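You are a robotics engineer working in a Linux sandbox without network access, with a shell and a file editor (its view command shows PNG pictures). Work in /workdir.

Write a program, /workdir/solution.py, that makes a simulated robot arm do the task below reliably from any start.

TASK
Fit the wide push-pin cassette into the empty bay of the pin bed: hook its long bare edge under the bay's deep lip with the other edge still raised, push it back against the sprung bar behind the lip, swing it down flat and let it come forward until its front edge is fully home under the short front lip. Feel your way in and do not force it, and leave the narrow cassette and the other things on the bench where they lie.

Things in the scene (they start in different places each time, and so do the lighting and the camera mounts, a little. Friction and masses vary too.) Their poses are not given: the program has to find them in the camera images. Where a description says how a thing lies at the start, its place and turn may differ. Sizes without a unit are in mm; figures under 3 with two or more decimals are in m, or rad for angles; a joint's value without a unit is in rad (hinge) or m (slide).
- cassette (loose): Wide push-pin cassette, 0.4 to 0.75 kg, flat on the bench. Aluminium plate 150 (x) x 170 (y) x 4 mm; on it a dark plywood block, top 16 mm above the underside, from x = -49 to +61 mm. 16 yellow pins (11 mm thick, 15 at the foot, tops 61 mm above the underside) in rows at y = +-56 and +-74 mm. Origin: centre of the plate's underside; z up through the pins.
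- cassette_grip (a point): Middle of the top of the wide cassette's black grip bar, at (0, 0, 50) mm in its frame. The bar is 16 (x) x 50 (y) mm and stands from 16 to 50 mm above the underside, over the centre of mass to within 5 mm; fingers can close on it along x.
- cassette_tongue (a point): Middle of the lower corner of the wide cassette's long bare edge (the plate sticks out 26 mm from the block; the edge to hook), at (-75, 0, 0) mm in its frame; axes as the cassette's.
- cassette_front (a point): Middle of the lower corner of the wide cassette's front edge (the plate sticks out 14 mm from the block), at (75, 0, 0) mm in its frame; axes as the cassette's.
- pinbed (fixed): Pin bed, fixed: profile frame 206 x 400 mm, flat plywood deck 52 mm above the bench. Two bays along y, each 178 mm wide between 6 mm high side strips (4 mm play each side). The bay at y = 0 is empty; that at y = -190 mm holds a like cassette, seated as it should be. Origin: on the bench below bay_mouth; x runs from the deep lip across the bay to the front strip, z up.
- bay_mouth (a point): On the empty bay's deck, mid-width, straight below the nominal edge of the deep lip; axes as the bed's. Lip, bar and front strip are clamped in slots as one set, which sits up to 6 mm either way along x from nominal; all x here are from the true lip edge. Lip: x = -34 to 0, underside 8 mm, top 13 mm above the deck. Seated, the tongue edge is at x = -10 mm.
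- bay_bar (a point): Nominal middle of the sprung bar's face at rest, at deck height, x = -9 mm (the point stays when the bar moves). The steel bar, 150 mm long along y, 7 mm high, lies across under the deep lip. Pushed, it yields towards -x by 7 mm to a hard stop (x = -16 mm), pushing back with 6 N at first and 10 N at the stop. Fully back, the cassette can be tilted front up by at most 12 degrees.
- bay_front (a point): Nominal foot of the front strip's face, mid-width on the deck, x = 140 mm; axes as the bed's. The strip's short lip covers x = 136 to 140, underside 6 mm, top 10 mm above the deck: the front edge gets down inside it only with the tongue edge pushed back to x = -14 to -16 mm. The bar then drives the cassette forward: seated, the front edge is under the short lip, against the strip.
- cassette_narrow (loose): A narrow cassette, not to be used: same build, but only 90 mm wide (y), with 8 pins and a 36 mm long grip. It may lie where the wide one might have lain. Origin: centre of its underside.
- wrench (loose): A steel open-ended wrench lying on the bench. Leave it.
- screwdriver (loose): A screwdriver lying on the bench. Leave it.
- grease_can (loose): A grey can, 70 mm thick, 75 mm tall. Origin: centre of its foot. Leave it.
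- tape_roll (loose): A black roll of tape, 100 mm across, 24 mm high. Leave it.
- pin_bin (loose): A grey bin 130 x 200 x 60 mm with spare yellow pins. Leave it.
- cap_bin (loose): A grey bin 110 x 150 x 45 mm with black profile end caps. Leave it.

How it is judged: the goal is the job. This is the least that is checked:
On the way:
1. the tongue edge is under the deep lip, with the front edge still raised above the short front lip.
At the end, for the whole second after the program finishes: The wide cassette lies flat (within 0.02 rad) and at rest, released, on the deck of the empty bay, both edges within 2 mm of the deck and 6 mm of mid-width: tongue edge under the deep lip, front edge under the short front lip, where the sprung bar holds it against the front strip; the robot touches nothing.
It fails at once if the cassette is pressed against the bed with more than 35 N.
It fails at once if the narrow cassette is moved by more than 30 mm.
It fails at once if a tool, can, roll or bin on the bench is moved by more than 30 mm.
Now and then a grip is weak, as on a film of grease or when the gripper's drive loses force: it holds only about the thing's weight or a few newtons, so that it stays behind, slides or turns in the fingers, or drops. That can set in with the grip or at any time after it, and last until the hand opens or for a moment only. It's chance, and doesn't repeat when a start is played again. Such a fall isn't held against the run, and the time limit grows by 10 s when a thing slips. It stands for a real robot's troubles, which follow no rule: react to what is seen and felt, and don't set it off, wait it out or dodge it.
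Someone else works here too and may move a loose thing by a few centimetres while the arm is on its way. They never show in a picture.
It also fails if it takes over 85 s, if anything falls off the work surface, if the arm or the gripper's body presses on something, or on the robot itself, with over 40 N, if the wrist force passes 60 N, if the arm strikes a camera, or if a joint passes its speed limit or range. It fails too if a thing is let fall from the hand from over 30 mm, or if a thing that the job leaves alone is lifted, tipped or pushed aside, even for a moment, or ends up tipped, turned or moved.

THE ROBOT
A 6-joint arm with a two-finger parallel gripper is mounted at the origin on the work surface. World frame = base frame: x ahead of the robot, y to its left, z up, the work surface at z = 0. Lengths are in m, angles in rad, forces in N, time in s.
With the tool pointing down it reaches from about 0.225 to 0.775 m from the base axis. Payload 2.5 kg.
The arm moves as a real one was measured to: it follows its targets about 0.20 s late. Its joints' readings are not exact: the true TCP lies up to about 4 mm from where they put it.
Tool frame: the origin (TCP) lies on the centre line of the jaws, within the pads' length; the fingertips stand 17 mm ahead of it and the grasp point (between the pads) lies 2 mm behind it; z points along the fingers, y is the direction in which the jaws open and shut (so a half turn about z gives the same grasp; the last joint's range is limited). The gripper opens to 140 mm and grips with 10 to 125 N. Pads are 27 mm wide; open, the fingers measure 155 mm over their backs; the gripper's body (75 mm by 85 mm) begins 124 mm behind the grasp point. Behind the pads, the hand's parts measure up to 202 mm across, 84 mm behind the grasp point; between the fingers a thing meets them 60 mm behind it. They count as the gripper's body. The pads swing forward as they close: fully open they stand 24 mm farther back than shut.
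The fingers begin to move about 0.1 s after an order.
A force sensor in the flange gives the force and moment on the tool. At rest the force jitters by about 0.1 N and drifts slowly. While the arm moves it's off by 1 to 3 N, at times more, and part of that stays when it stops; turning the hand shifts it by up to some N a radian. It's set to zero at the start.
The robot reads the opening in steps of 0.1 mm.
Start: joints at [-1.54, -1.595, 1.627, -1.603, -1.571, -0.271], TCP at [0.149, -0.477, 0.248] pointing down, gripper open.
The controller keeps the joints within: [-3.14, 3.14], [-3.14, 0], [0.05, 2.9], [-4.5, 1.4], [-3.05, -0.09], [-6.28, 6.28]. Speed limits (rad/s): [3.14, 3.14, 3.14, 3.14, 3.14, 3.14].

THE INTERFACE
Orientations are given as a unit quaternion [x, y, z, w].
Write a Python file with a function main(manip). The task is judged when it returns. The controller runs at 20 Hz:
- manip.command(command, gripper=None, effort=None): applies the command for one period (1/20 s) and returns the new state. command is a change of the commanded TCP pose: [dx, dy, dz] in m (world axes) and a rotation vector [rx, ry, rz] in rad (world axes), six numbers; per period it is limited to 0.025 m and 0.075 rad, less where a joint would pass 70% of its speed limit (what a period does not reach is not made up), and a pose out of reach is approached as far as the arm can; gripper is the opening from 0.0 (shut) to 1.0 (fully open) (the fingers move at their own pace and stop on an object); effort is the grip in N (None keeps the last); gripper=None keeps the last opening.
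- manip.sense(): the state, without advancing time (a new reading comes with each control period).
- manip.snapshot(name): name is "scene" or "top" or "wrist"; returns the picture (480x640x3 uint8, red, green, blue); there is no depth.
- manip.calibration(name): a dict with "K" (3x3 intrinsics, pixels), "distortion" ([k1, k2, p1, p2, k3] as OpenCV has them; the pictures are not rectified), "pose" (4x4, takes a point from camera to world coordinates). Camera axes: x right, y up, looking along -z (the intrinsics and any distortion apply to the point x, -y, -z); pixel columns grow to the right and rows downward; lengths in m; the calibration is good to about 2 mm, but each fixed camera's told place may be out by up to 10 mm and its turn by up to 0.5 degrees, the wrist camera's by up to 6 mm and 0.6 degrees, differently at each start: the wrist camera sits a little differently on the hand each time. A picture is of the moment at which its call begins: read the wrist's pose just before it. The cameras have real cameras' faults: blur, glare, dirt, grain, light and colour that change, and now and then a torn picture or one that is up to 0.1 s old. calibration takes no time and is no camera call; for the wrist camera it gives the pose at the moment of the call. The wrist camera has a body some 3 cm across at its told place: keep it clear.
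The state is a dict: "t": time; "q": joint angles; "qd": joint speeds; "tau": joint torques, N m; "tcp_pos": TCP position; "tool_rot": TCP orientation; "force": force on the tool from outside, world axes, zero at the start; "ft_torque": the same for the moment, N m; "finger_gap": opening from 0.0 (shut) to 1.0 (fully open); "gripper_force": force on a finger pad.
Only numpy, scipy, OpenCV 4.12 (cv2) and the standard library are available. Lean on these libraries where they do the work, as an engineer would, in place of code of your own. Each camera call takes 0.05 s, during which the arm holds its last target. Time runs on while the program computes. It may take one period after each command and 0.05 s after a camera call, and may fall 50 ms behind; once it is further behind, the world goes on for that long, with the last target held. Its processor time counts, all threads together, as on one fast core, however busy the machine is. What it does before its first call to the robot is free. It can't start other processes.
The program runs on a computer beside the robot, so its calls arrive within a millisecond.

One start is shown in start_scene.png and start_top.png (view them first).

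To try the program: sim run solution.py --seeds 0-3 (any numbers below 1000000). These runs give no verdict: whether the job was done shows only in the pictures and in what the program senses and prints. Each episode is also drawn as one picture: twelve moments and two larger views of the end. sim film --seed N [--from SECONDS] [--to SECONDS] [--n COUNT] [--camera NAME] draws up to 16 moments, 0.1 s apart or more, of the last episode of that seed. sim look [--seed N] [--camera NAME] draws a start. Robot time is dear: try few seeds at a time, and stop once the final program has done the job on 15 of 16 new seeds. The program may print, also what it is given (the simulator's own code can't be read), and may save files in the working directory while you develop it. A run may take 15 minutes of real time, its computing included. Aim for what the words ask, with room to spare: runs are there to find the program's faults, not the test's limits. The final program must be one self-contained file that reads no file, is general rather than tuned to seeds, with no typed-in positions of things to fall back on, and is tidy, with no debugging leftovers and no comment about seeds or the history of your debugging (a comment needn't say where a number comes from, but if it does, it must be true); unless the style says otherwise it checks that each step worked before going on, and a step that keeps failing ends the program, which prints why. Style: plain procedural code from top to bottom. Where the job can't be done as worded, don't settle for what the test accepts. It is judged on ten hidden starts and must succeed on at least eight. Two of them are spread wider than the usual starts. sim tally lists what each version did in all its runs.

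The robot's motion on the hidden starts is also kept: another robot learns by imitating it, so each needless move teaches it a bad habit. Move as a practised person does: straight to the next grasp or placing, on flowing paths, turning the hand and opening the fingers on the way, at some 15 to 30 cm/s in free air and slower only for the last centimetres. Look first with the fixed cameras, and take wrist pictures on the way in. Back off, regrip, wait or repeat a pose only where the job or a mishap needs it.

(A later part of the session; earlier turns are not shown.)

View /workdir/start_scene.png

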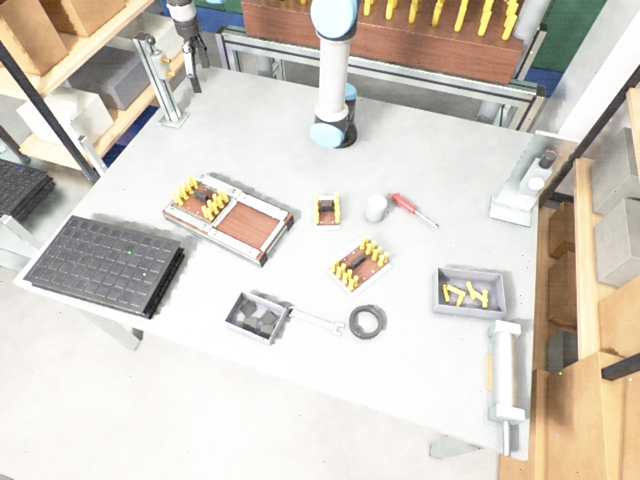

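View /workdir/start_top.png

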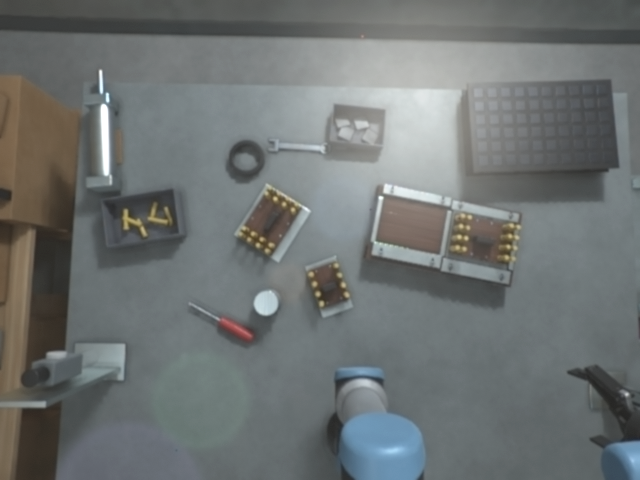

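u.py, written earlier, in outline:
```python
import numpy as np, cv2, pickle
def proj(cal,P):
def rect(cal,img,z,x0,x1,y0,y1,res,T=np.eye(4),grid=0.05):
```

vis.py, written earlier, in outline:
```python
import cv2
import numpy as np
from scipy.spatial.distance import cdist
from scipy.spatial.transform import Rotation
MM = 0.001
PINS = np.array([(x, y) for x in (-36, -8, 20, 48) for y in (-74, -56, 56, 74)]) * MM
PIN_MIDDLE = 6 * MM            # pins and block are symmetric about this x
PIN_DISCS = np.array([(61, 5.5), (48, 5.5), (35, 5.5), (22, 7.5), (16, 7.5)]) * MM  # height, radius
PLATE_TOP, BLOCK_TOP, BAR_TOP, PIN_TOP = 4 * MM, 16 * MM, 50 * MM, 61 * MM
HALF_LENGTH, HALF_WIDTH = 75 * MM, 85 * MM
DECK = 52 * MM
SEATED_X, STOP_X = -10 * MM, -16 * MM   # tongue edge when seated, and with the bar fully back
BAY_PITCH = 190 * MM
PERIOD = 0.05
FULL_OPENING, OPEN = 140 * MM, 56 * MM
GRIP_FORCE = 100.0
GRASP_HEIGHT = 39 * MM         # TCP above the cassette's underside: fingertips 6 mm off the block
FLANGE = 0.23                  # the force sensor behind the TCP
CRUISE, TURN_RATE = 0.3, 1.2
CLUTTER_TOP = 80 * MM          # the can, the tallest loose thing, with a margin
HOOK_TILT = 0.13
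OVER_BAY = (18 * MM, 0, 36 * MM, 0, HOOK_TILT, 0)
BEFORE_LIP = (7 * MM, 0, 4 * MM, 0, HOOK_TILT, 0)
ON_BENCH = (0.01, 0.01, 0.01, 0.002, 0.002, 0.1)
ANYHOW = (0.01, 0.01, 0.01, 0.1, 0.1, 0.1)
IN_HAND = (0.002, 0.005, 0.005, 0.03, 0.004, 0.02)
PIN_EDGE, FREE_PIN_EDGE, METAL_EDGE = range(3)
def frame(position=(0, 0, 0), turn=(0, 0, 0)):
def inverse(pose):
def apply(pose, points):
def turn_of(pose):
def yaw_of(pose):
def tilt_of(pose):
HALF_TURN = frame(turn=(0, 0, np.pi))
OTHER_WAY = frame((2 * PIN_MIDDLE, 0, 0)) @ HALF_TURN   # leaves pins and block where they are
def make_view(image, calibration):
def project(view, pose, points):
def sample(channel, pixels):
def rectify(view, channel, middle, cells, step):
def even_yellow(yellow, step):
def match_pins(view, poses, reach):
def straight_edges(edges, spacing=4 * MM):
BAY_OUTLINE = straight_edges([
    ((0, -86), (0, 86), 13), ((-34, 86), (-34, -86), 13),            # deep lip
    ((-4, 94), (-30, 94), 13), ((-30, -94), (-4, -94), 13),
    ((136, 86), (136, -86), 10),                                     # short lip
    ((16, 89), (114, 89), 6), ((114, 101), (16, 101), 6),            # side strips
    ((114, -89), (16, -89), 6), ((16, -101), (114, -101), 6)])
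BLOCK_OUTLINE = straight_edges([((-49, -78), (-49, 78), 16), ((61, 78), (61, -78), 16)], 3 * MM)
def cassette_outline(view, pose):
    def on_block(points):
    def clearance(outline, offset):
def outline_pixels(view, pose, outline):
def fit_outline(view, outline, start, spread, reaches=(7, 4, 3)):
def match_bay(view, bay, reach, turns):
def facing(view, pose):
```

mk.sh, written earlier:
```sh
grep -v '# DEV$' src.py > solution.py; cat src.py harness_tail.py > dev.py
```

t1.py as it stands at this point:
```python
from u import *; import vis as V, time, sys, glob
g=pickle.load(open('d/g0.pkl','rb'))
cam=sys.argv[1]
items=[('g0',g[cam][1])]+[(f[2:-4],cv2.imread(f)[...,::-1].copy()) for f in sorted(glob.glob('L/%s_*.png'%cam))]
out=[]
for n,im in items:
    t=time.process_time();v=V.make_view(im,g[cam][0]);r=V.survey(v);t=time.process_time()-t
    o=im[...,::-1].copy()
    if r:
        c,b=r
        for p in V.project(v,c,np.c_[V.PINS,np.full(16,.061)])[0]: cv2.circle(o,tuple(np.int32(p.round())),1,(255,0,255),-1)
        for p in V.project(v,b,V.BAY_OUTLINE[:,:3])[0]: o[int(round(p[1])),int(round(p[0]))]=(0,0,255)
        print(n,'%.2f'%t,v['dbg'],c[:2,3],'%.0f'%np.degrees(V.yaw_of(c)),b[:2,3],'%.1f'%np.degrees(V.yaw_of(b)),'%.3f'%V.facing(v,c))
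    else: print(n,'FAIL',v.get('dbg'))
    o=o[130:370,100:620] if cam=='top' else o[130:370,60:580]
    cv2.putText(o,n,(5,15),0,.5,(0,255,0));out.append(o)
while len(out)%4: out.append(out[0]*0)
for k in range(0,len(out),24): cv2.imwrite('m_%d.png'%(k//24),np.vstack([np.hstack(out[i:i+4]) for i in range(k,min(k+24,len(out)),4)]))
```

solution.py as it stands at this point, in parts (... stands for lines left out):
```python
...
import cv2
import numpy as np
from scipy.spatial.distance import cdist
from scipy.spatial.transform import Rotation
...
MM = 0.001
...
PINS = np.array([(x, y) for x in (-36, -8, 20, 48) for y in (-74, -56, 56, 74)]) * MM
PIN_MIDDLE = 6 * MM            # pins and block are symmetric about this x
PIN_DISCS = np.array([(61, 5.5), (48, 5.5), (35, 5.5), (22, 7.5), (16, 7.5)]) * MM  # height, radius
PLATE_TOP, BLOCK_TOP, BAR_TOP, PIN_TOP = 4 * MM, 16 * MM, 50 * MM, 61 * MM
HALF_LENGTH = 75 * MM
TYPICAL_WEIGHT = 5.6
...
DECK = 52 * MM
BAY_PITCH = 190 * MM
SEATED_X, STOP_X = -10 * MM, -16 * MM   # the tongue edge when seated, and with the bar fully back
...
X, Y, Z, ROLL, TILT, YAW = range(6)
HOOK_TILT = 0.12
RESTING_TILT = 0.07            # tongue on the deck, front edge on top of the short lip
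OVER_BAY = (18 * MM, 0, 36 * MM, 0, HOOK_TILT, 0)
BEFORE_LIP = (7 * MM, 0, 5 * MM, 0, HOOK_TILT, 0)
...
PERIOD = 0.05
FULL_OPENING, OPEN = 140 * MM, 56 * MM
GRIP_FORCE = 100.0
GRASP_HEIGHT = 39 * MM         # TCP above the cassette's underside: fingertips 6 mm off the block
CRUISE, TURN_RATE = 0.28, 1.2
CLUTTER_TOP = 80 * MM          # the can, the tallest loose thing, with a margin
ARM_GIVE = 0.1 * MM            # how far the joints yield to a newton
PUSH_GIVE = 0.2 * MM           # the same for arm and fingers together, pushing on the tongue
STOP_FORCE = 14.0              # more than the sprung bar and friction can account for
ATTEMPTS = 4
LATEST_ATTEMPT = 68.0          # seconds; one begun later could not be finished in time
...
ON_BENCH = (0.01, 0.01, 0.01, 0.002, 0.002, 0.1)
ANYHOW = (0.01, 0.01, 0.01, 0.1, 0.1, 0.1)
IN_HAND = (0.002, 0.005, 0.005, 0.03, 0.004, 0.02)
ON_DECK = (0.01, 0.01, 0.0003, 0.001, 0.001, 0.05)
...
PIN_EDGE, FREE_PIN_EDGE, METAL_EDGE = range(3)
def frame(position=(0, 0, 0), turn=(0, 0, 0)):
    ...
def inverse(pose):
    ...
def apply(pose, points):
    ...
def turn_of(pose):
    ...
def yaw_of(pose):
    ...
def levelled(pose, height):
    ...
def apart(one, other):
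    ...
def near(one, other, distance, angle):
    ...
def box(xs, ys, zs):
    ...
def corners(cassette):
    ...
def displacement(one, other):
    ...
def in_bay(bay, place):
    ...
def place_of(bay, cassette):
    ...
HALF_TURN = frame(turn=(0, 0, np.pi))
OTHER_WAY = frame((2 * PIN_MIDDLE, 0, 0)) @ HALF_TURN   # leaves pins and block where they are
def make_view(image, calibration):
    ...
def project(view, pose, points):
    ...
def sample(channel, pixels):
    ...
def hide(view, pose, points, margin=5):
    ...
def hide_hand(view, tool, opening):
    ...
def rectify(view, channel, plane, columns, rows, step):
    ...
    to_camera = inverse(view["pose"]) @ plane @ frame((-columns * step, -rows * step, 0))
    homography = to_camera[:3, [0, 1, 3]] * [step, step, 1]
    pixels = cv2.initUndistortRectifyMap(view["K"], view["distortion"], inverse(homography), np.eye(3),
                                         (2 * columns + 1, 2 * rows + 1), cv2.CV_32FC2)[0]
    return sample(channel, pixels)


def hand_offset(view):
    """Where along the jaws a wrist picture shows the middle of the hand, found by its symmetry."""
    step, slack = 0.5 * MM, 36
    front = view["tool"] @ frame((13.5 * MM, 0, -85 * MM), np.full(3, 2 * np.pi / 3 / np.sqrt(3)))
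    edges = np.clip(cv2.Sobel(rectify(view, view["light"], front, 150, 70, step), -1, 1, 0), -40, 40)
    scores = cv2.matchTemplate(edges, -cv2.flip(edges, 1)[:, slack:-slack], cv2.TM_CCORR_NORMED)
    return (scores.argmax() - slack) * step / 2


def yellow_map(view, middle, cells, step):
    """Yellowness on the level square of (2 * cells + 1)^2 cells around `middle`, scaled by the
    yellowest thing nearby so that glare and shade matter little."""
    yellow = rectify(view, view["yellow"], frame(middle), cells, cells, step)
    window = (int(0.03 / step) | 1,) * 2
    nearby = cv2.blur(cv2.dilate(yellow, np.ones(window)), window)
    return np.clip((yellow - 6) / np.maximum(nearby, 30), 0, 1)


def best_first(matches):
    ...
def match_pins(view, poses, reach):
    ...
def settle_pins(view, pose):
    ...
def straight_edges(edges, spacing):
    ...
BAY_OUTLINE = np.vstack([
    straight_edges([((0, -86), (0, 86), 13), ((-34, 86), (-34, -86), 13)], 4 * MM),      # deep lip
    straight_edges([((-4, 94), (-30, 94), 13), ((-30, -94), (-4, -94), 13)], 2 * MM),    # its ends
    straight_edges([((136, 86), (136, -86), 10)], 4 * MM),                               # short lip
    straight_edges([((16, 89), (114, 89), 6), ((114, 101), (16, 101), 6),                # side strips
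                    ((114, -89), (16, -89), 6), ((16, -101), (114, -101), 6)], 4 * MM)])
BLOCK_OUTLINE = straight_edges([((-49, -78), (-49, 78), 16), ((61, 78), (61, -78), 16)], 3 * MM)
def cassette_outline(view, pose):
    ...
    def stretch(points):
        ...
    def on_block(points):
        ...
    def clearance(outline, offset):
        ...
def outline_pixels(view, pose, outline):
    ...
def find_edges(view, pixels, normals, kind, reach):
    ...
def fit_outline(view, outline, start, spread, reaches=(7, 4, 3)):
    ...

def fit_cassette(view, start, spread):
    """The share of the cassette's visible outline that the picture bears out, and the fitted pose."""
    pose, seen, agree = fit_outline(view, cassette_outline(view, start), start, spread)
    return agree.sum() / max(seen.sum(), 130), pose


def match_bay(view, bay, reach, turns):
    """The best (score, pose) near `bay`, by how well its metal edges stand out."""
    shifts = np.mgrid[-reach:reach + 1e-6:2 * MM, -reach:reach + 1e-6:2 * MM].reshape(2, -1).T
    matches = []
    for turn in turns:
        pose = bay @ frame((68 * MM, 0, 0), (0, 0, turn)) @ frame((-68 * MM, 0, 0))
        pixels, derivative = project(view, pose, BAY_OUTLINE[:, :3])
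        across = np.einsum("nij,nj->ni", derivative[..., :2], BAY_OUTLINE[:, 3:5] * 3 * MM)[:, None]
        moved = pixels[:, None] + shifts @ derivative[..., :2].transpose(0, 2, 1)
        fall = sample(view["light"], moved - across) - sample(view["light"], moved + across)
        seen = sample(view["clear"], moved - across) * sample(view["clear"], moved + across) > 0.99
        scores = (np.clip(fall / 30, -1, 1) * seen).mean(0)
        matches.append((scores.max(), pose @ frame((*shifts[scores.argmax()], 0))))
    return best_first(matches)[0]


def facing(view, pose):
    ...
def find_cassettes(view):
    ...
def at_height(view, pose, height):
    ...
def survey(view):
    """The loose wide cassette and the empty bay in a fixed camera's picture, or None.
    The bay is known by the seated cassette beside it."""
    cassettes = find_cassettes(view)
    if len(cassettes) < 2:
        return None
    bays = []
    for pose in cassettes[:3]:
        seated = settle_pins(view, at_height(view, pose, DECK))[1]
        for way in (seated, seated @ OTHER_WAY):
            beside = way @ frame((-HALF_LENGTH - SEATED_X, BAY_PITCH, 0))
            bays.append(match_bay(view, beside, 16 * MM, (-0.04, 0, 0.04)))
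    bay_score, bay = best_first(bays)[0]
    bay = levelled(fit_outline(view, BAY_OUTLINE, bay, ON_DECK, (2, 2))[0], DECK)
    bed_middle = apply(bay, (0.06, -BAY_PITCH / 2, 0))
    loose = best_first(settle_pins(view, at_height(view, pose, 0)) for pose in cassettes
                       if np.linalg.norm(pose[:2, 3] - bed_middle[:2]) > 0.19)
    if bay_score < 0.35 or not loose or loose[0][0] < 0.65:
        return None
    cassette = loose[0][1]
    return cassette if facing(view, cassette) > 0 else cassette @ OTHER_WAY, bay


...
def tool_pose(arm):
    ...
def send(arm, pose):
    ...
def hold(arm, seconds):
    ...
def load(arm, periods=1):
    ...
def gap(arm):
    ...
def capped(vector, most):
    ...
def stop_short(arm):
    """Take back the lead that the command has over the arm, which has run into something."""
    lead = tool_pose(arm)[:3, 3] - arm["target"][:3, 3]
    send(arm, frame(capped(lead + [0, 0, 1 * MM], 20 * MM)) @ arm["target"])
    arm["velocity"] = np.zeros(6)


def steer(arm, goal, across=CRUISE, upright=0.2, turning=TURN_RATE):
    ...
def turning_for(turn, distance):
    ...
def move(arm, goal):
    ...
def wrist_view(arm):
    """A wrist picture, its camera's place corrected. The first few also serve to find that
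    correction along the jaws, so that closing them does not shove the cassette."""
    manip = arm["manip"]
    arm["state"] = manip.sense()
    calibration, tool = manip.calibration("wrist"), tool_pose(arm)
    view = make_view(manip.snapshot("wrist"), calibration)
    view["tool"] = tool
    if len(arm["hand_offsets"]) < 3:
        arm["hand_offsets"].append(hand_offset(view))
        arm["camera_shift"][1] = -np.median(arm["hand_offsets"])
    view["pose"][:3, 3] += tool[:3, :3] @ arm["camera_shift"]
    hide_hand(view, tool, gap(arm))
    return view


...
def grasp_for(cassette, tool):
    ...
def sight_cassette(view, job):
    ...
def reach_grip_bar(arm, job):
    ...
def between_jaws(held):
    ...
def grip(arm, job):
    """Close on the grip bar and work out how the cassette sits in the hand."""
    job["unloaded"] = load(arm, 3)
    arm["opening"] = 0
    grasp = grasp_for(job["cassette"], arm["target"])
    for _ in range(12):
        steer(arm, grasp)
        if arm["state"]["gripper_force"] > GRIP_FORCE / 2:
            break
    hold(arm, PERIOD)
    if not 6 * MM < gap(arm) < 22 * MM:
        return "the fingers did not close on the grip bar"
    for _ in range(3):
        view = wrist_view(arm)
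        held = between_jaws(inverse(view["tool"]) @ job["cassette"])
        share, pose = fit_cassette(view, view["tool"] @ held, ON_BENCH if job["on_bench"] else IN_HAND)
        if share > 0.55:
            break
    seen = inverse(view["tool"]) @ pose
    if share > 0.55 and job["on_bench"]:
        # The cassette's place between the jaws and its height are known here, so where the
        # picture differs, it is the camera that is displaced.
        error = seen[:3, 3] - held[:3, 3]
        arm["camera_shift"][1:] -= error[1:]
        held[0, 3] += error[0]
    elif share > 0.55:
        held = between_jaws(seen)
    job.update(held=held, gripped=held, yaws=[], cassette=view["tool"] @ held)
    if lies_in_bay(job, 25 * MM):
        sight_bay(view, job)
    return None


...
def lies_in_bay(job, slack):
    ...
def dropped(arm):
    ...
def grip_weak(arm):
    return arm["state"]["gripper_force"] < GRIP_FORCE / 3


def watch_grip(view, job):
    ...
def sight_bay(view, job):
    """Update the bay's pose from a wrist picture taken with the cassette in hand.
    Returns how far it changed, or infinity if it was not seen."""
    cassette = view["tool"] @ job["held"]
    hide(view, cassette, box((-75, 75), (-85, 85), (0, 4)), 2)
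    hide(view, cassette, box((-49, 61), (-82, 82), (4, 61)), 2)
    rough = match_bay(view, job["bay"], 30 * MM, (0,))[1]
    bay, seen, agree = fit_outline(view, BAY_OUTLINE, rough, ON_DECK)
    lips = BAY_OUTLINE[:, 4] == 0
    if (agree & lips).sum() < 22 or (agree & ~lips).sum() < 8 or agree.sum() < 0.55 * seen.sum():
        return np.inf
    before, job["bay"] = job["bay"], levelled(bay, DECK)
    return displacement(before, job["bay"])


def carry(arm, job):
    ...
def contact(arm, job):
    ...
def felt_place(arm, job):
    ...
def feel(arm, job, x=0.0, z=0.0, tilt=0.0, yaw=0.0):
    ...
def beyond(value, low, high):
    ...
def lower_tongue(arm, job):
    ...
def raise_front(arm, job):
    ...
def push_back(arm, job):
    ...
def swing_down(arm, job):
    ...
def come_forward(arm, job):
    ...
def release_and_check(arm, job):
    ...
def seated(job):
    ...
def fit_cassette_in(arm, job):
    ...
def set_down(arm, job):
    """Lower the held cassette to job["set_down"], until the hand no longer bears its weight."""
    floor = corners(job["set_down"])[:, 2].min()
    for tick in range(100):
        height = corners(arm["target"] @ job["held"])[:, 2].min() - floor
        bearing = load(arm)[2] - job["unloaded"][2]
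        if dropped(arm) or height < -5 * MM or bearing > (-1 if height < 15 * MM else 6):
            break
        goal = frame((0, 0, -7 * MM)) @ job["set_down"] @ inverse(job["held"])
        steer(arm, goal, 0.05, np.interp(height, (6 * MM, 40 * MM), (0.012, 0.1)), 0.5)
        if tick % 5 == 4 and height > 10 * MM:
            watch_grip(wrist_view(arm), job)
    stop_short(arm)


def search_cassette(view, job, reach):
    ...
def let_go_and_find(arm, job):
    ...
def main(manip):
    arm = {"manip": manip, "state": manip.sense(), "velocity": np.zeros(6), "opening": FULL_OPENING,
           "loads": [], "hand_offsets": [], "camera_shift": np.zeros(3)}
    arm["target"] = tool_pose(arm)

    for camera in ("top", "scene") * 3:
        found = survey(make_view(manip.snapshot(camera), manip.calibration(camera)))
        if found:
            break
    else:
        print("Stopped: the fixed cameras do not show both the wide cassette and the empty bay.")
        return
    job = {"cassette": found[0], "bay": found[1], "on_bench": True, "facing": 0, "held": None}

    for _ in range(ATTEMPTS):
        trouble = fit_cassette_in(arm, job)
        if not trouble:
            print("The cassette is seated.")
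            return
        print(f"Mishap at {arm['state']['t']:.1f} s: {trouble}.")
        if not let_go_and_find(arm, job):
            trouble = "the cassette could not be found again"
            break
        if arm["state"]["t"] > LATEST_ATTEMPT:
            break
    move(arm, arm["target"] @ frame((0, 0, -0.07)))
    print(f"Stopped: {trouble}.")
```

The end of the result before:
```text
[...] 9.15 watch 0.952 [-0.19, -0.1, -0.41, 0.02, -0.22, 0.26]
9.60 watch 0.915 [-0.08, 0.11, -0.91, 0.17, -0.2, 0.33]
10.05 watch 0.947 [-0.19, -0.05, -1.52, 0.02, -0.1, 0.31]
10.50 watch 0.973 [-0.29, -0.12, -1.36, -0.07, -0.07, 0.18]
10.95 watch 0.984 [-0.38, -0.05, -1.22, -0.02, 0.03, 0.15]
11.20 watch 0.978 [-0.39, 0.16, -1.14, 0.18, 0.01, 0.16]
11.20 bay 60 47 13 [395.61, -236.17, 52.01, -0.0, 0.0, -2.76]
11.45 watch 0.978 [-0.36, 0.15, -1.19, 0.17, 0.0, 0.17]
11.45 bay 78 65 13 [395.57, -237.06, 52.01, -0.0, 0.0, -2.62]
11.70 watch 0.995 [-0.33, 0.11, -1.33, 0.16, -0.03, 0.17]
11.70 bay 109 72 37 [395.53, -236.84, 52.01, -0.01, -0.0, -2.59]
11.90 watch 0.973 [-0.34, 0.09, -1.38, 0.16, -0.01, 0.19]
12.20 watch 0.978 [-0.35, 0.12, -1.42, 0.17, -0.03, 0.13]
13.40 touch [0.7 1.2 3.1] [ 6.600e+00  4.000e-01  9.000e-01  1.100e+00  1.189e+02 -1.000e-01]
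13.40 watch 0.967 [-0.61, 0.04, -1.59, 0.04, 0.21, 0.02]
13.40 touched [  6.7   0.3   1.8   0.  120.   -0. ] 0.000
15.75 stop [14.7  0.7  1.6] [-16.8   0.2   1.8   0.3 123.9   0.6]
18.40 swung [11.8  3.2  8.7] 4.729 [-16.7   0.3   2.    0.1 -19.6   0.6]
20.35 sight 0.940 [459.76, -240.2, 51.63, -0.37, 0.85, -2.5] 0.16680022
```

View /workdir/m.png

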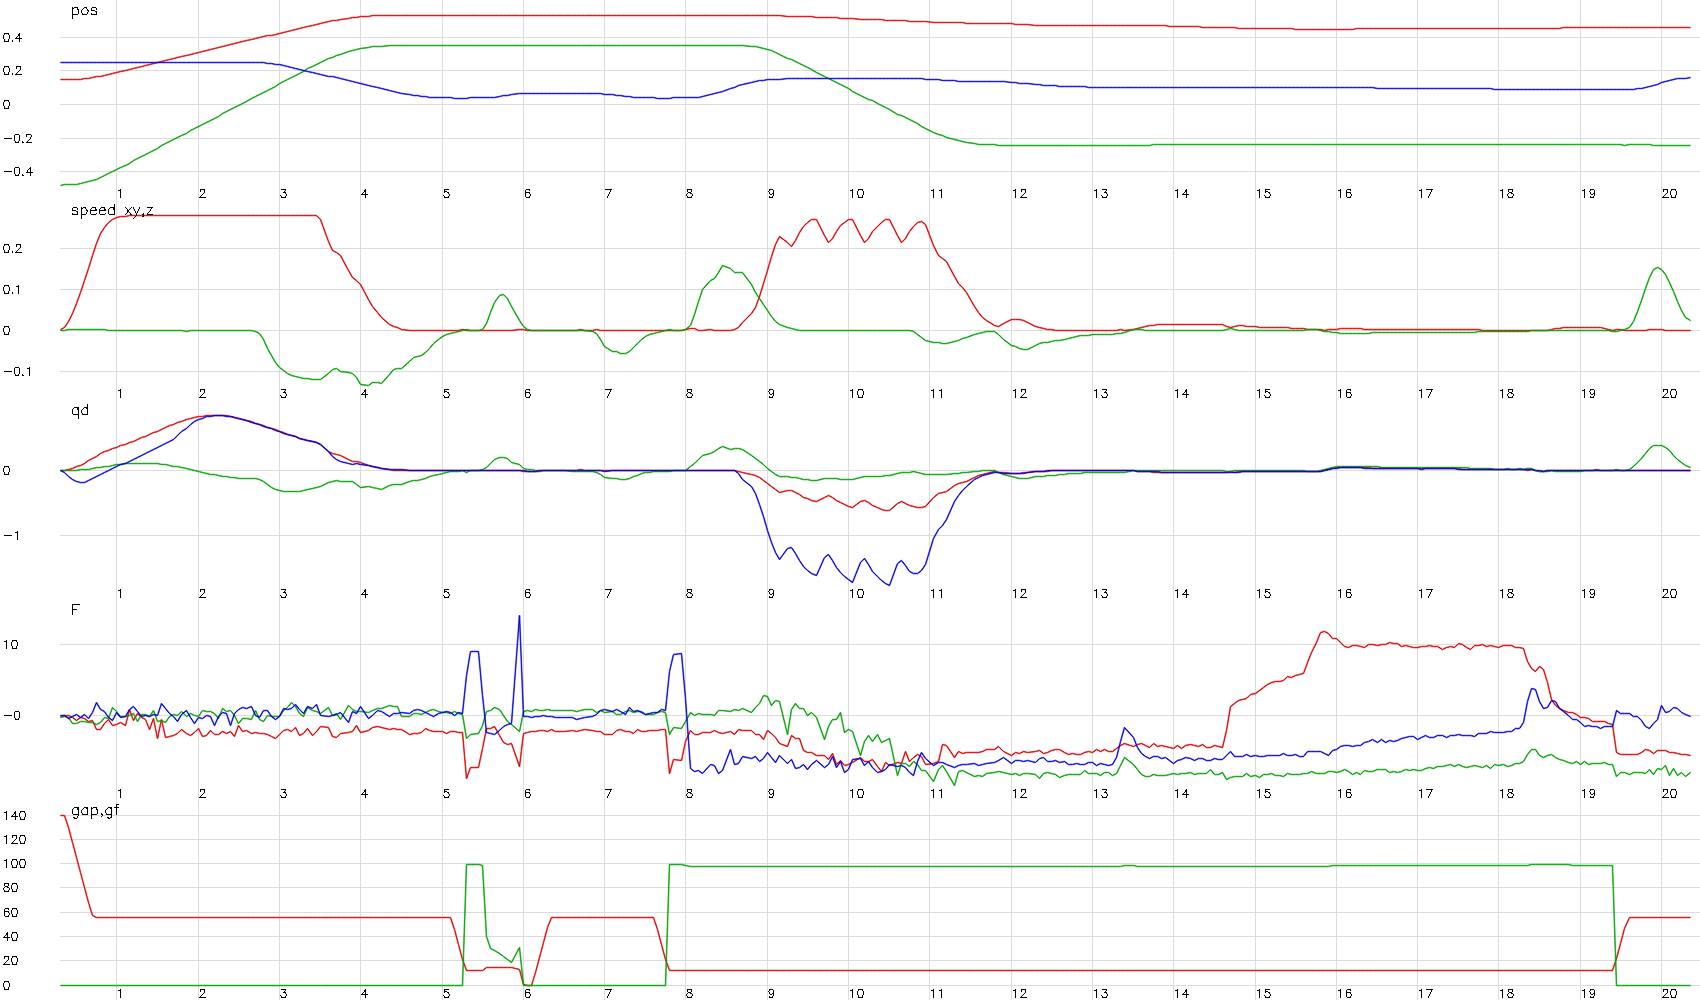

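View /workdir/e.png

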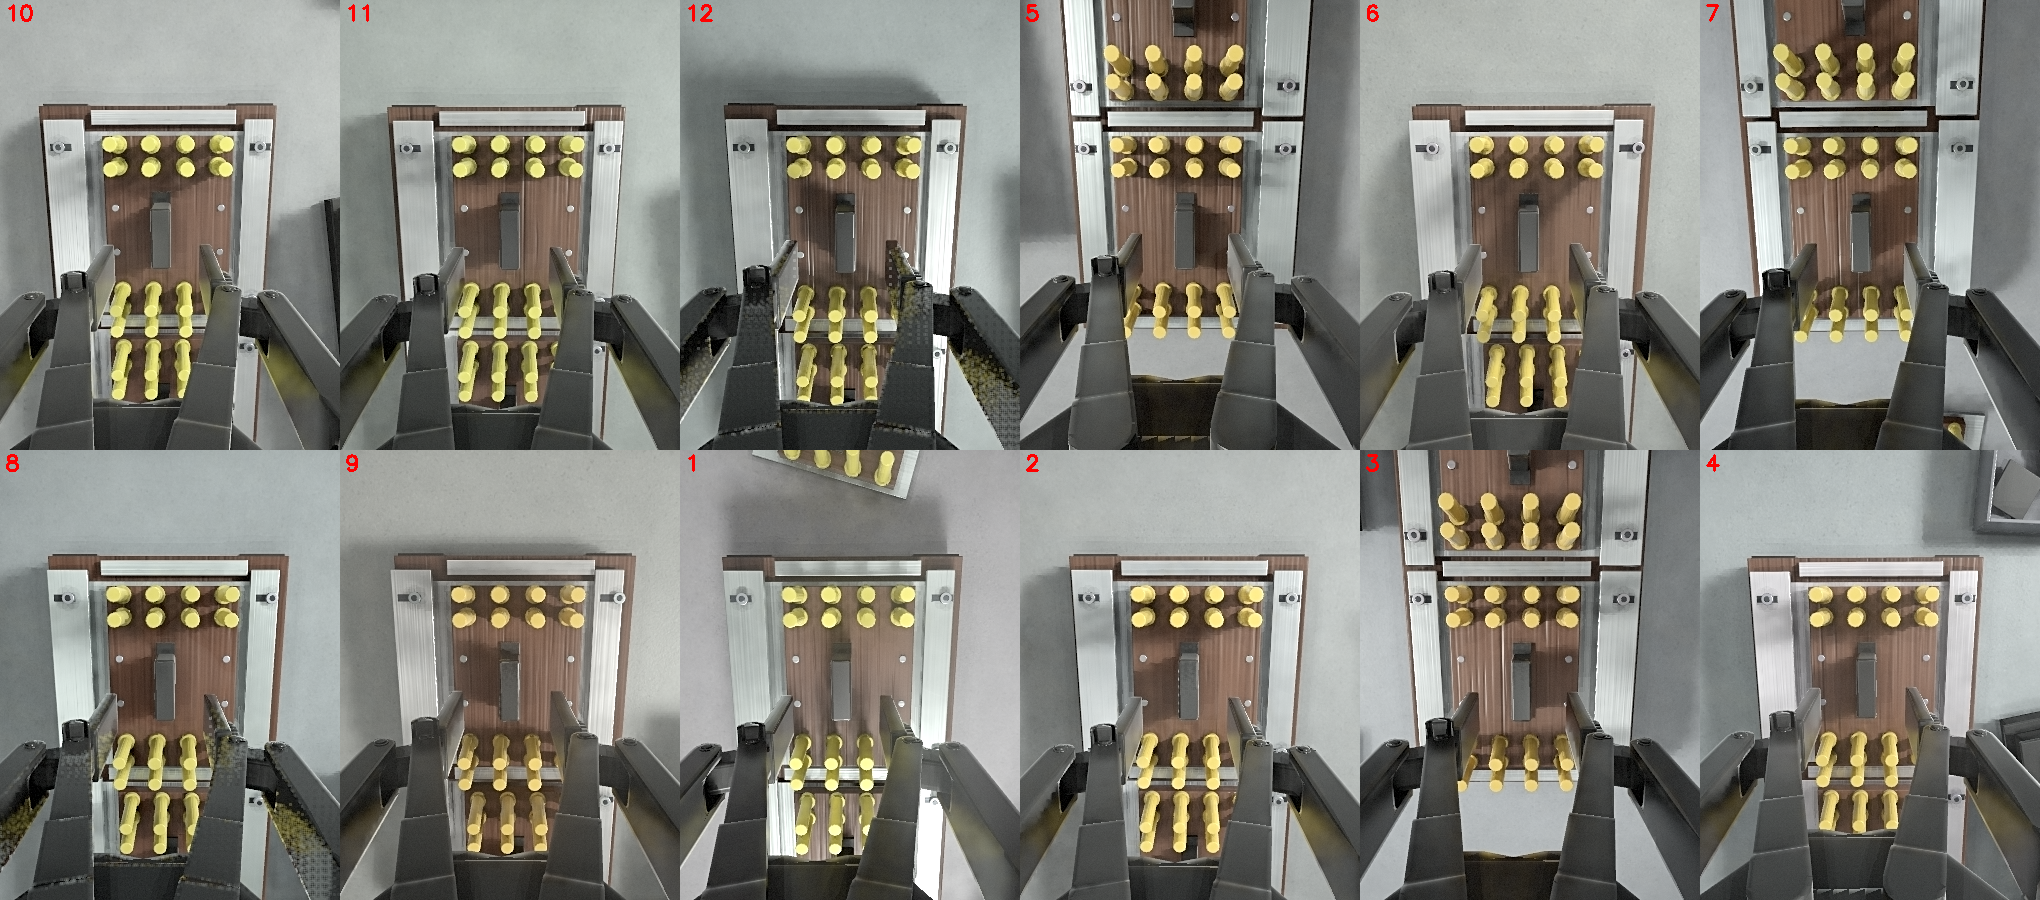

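```bash
cd /workdir; cat > t4.py <<'E'
from u import *; import glob, re, solution as V
from scipy.spatial.transform import Rotation as Ro
def nums(m): return [np.array(eval(x)) for x in re.findall(r'\[[^\]]*\]',m)]
def T(a): return V.frame(a[:3]/1e3,Ro.from_euler('xyz',a[3:],degrees=True).as_rotvec())
R=[]
for f in sorted(glob.glob('r/*')):
    D=pickle.load(open(f,'rb'));g=[m for m in D['msg'] if ' grip ' in m]
    h=[float(m.split()[2]) for m in D['msg'] if ' hand ' in m]
    held,seen=nums(g[0]);truth=seen[1]+(np.median(h) if h else 0)
    vs=[]
    for n,s,c,im in D['pics']:
        if n=='wrist' and abs(s['finger_gap']-.4)<.01 and len(vs)<4:
            v=V.make_view(im,c);v['tool']=V.frame(s['tcp_pos'],Ro.from_quat(s['tool_rot']).as_rotvec());vs.append(v)
    R.append((truth,vs))
def curve(v,x,zc,rows,cols,clip,ch):
    step,slack=.0005,36
    fr=v['tool']@V.frame((x/1e3,0,zc/1e3),np.full(3,2*np.pi/3/np.sqrt(3)))
    e=np.clip(cv2.Sobel(V.rectify(v,v['light'],fr,cols,rows,step),-1,1,0),-clip,clip)
    if ch: e=abs(e);e=e-cv2.blur(e,(21,1))
    return cv2.matchTemplate(e,(1 if ch else -1)*cv2.flip(e,1)[:,slack:-slack],cv2.TM_CCORR_NORMED)[0]
res=[]
for x in (0,7,13.5):
 for zc,rows in ((-85,70),(-95,90),(-100,50),(-110,50),(-75,30),(-25,60),(-60,140)):
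  for cols in (150,190):
   for clip in (15,40,100):
    for ch in (0,):
     E=[]
     for truth,vs in R:
        c=np.cumsum([curve(v,x,zc,rows,cols,clip,ch) for v in vs[:3]],0);E.append((c.argmax(1)-36)*.25-truth)
     E=np.array(E);res.append((np.sqrt((E[:,2]**2).mean()),x,zc,rows,cols,clip,ch,abs(E).max(0).round(1),E[:,2].mean().round(2)))
print([round(r[0],1) for r in R])
for r in sorted(res,key=lambda r:r[0])[:14]: print(r)
E
OMP_NUM_THREADS=1 python3 t4.py
```

```text
[np.float64(1.3), np.float64(-0.2), np.float64(-0.0), np.float64(-3.9), np.float64(1.2), np.float64(1.8), np.float64(-1.2), np.float64(-1.2), np.float64(1.8), np.float64(2.8), np.float64(2.7), np.float64(-3.8), np.float64(-0.7)]
(np.float64(0.5098717787534732), 7, -85, 70, 190, 15, 0, array([3.3, 1.4, 1. ]), np.float64(-0.2))
(np.float64(0.5145647899700513), 13.5, -85, 70, 190, 40, 0, array([7.3, 1. , 1. ]), np.float64(0.2))
(np.float64(0.5147516204629479), 13.5, -85, 70, 150, 100, 0, array([1.2, 1.2, 1. ]), np.float64(0.07))
(np.float64(0.5234574407797564), 13.5, -95, 90, 150, 40, 0, array([4.1, 1. , 1. ]), np.float64(0.09))
(np.float64(0.5309353140376967), 13.5, -95, 90, 190, 15, 0, array([4.1, 1.9, 1. ]), np.float64(0.14))
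(np.float64(0.5343651877191794), 13.5, -85, 70, 190, 100, 0, array([1.2, 1.2, 1. ]), np.float64(0.09))
(np.float64(0.5395582238489901), 13.5, -95, 90, 190, 40, 0, array([1.2, 1. , 1. ]), np.float64(0.14))
(np.float64(0.559161460100335), 13.5, -95, 90, 150, 100, 0, array([1.2, 1.2, 1. ]), np.float64(0.03))
(np.float64(0.5639558084160086), 13.5, -95, 90, 190, 100, 0, array([1.2, 1.2, 1. ]), np.float64(0.07))
(np.float64(0.5785991039371933), 7, -85, 70, 190, 40, 0, array([1. , 1.2, 1.2]), np.float64(-0.26))
(np.float64(0.5878317394001058), 7, -95, 90, 190, 15, 0, array([1.2, 1.2, 1.2]), np.float64(-0.26))
(np.float64(0.60077514032354), 7, -95, 90, 190, 40, 0, array([1.2, 1.2, 1.2]), np.float64(-0.26))
(np.float64(0.6146981748418049), 7, -85, 70, 150, 40, 0, array([3.6, 1.1, 1. ]), np.float64(-0.34))
(np.float64(0.6154798003309163), 13.5, -110, 50, 150, 40, 0, array([3.8, 1.2, 1.1]), np.float64(0.14))
```

```bash
cd /workdir; python3 - <<'E'
s=open('src.py').read()
def rep(a,b):
    global s
    assert s.count(a)==1,(s.count(a),a); s=s.replace(a,b)
a=s.index('def hand_offset');b=s.index('def yellow_map')
s=s[:a]+'''def hand_offset(views):
    """Where along the jaws wrist pictures show the middle of the hand, found by its symmetry."""
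    step, slack = 0.5 * MM, 36
    linkage_front = frame((13.5 * MM, 0, -95 * MM), np.full(3, 2 * np.pi / 3 / np.sqrt(3)))
    scores = 0
    for view in views:
        light = rectify(view, view["light"], view["tool"] @ linkage_front, 190, 90, step)
        edges = np.clip(cv2.Sobel(light, -1, 1, 0), -100, 100)
        scores += cv2.matchTemplate(edges, -cv2.flip(edges, 1)[:, slack:-slack], cv2.TM_CCORR_NORMED)
    return (scores.argmax() - slack) * step / 2


'''+s[b:]
rep('''    if len(arm["hand_offsets"]) < 3:
        arm["hand_offsets"].append(hand_offset(view))
        arm["camera_shift"][1] = -np.median(arm["hand_offsets"])
        LOG('hand', arm["hand_offsets"][-1] * 1e3)  # DEV
    view["pose"][:3, 3] += tool[:3, :3] @ arm["camera_shift"]
''','''    if len(arm["first_views"]) < 3:
        arm["first_views"].append(dict(view))
        arm["camera_shift"][1] = -hand_offset(arm["first_views"])
        LOG('hand', -arm["camera_shift"][1] * 1e3)  # DEV
    view["pose"] = frame(tool[:3, :3] @ arm["camera_shift"]) @ view["pose"]
''')
rep('"hand_offsets": []','"first_views": []')
a=s.index('    rough = match_bay(view, job["bay"], 30');b=s.index('    before, job["bay"] =')
s=s[:a]+'''    share, bay = fit_bay(view, job["bay"])
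    if share < 0.85:
        rough = match_bay(view, job["bay"], 30 * MM, (0,))[1]
        share, bay = best_first([(share, bay), fit_bay(view, rough)])[0]
    LOG('bay', share, show(bay))  # DEV
    if share < 0.55:
        return np.inf
'''+s[b:]
rep('''def match_bay(''','''def fit_bay(view, start):
    """As fit_cassette, for the bay. The share is the lesser of those for its two directions."""
    bay, seen, agree = fit_outline(view, BAY_OUTLINE, start, ON_DECK)
    lips = BAY_OUTLINE[:, 4] == 0
    return min(agree[lips].sum() / max(seen[lips].sum(), 36), agree[~lips].sum() / max(seen[~lips].sum(), 14)), bay


def match_bay(''')
rep('''        scores = (np.clip(fall / 30, -1, 1) * seen).mean(0)''','''        scores = ((np.clip(fall / 30, -1, 1) - 0.3) * seen).mean(0)''')
rep('bay_score < 0.35','bay_score < 0.05')
rep('GRIP_FORCE / 3','GRIP_FORCE / 2')
rep('''    floor = corners(job["set_down"])[:, 2].min()
''','''    floor = corners(job["set_down"])[:, 2].min()
    stop_short(arm)
''')
rep('''"""Take back the lead that the command has over the arm, which has run into something."""''','''"""Stop at once, by taking back the lead that the command has over the arm."""''')
open('src.py','w').write(s)
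E
sh mk.sh
cat > t5.py <<'E'
from u import *; import glob, re, solution as V
from scipy.spatial.transform import Rotation as Ro
def nums(m): return [np.array(eval(x)) for x in re.findall(r'\[[^\]]*\]',m)]
def T(a): return V.frame(a[:3]/1e3,Ro.from_euler('xyz',a[3:],degrees=True).as_rotvec())
rng=np.random.default_rng(0)
for f in sorted(glob.glob('r/*'))[:13]:
    D=pickle.load(open(f,'rb'));g=[m for m in D['msg'] if ' grip ' in m and 'PRINT' not in m]
    h=[float(m.split()[2]) for m in D['msg'] if ' hand ' in m]
    held,seen=nums(g[0]);sh=np.array([0,-seen[1]-(np.median(h) if h else 0),held[2]-seen[2]])/1e3
    H=T(np.r_[seen[0],held[1:]]);bm=[m for m in D['msg'] if ' bay ' in m];B=T(nums(bm[-1])[0]);t0=float(bm[0].split()[0])
    o=[]
    for n,s,c,im in D['pics']:
        if n=='wrist' and t0-.1<s['t']<t0+.9:
            tool=V.frame(s['tcp_pos'],Ro.from_quat(s['tool_rot']).as_rotvec());v=V.make_view(im,c);v['tool']=tool
            v['pose'][:3,3]+=tool[:3,:3]@sh;V.hide_hand(v,tool,.012);ok=bad=0
            for k in range(20):
                job={'held':H,'bay':B@V.frame((*rng.uniform(-.024,.024,2),0),(0,0,rng.uniform(-.025,.025)))}
                if V.sight_bay(v,job)<1:
                    if V.displacement(job['bay'],B)<.004: ok+=1
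                    else: bad+=1
            o.append((ok,bad))
    print(f,o)
E
OMP_NUM_THREADS=1 python3 t5.py; sed -i 's/import vis as V/import dev as V/; s/print(n,.%.2f.%t,v\[.dbg.\],/print(n,V._D["msg"][-1],/; s/v.get(.dbg.)/V._D["msg"][-1]/' t1.py; OMP_NUM_THREADS=1 python3 t1.py top | awk '{print $1,$2,$4}' | sort -k3 -n | head -5;  OMP_NUM_THREADS=1 python3 t1.py scene | cut -c1-60
```

```text
r/000_3277.pkl [(20, 0), (20, 0), (20, 0)]
r/001_7f65.pkl [(20, 0), (20, 0), (20, 0), (20, 0)]
r/002_37be.pkl [(0, 0), (20, 0), (20, 0), (20, 0)]
r/003_56f5.pkl [(20, 0), (20, 0), (20, 0), (20, 0)]
r/004_66ed.pkl [(20, 0), (20, 0), (20, 0), (20, 0)]
r/005_de77.pkl [(20, 0), (20, 0), (20, 0), (20, 0)]
r/006_87ab.pkl [(20, 0), (20, 0), (20, 0), (20, 0)]
r/007_8c0d.pkl [(20, 0), (20, 0), (20, 0), (20, 0)]
r/008_016a.pkl [(20, 0), (20, 0), (20, 0), (20, 0)]
r/009_1526.pkl [(20, 0), (20, 0), (20, 0), (20, 0)]
r/010_f8c1.pkl [(0, 0), (20, 0), (20, 0), (20, 0)]
r/011_61ea.pkl [(20, 0), (20, 0), (20, 0), (20, 0)]
r/012_2a47.pkl [(20, 0), (20, 0), (20, 0), (20, 0)]
top_39 0.00 0.18080786
top_23 0.00 0.2967063
top_11 0.00 0.30979726
top_26 0.00 0.35565132
top_20 0.00 0.38165
g0 0.00 survey 0.5468599 [0.94, 0.5, 0.5, 0.46] [0.5504 0.15
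scene_01 0.00 survey 0.06478995 [0.91, 0.56, 0.56] [0.4637 0
scene_02 0.00 survey 0.34968594 [0.9, 0.51, 0.51, 0.42] [0.3
scene_03 0.00 survey 0.41305253 [0.89, 0.49, 0.46, 0.36] [0.
scene_04 0.00 survey 0.3583245 [0.93, 0.5, 0.5, 0.5] [0.5404
scene_05 0.00 survey 0.30812997 [0.93, 0.55, 0.49] [0.5377 0
scene_06 0.00 survey 0.21194655 [0.94, 0.56, 0.54] [0.5215 0
scene_07 0.00 survey 0.18492748 [0.91, 0.57, 0.49, 0.48] [0.
scene_08 0.00 survey 0.25815916 [0.9, 0.54, 0.51, 0.47] [0.5
scene_09 0.00 survey 0.40521592 [0.95, 0.53, 0.53, 0.49] [0.
scene_10 0.00 survey 0.36434072 [0.92, 0.52, 0.5, 0.39] [0.5
scene_11 0.00 survey 0.36475033 [0.92, 0.49, 0.49] [0.4361 0
scene_12 0.00 survey 0.20714173 [0.93, 0.56, 0.43] [0.566  0
scene_13 0.00 survey 0.1084239 [0.89, 0.56, 0.48] [0.4769 0.
scene_14 0.00 survey 0.33658713 [0.93, 0.55, 0.51] [0.4555 0
scene_15 0.00 survey 0.05160813 [0.94, 0.53, 0.46] [0.6005 0
scene_16 FAIL 0.00 survey -0.0529856 [0.92, 0.57, 0.44]
scene_17 0.00 survey 0.3029681 [0.92, 0.56, 0.54, 0.52] [0.4
scene_18 0.00 survey 0.21078545 [0.91, 0.55, 0.48] [0.5633 0
scene_19 0.00 survey 0.38140056 [0.95, 0.55, 0.52, 0.46] [0.
scene_20 0.00 survey 0.29976907 [0.93, 0.5, 0.47, 0.42] [0.4
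scene_21 0.00 survey 0.21720605 [0.96, 0.63, 0.59] [0.4538 0
scene_22 0.00 survey 0.07114708 [0.92, 0.53, 0.53, 0.39] [0.
scene_23 0.00 survey 0.20245603 [0.91, 0.55, 0.52, 0.51] [0.
```

```bash
cd /workdir; sed -i 's/bay_score < 0.05/bay_score < 0.1/' src.py; sh mk.sh
cat > hook.py <<'E'

_H={'n':-1}
def HOOK(s,c,g,e):
    if _H['n']<0 and s['gripper_force']>50 and eval(TRIG): _H['n']=0; LOG('INJECT',s['tcp_pos'].round(3))
    if _H['n']>=0:
        _H['n']+=1
        if g>0.1: _H['n']=10**6
        if _H['n']<=DUR:
            if KIND=='open': g=0.135
            if KIND=='weak': e=10.
    return c,g,e
E
cat > inj.sh <<'E'
# seed kind dur trig
(cat dev.py hook.py; echo "KIND='$2';DUR=$3;TRIG='''$4'''") > inj_$1.py; sim run inj_$1.py --seeds $1
E
sh inj.sh 7 open 6 "s['tcp_pos'][1]<-0.10"; sh inj.sh 3 open 6 "s['tcp_pos'][1]<-0.165";  sh inj.sh 2 open 6 "s['tcp_pos'][1]<0.17"; sh inj.sh 5 weak 999 "len(_D['feel'])>50"
```

```text
seed 7: ran (26.35 s, 0.6 s of it while the program computed)
  peaks (forces smoothed over 0.04 s; joint_speed as a share of its limit): {'wrist_N': 16.48, 'joint_speed': 0.33}
  printed:
    [8.2] Mishap at 8.2 s: the cassette slipped out of the fingers.
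    [12.8] Mishap at 12.8 s: the grip is too weak to lift with.
    [25.0] The cassette is seated.
    saved r/013_4069.pkl
seed 7 drawn, picture: /workdir/pics/film_16_7.png
1 run
seed 3: ran (18.83 s, 0.18 s of it while the program computed)
  peaks (forces smoothed over 0.04 s; joint_speed as a share of its limit): {'wrist_N': 16.68, 'joint_speed': 0.25}; upsets: ['cassette was moved 25 mm at 2.2 s']
  printed:
    [7.4] Mishap at 7.4 s: the cassette slipped in the fingers.
    [17.5] The cassette is seated.
    saved r/014_9d5f.pkl
seed 3 drawn, picture: /workdir/pics/film_17_3.png
1 run
seed 2: ran (25.72 s, 0.72 s of it while the program computed)
  peaks (forces smoothed over 0.04 s; joint_speed as a share of its limit): {'wrist_N': 16.08, 'joint_speed': 0.4}; upsets: ['cassette was moved 19 mm at 3.4 s']
  printed:
    [7.7] Mishap at 7.7 s: the cassette slipped out of the fingers.
    [24.4] The cassette is seated.
    saved r/015_a6c1.pkl
seed 2 drawn, picture: /workdir/pics/film_18_2.png
1 run
seed 5: ran (16.75 s, 0.2 s of it while the program computed)
  peaks (forces smoothed over 0.04 s; joint_speed as a share of its limit): {'wrist_N': 16.86, 'joint_speed': 0.21}
  printed:
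    [15.4] The cassette is seated.
    saved r/016_ff4f.pkl
seed 5 drawn, picture: /workdir/pics/film_19_5.png
1 run
```

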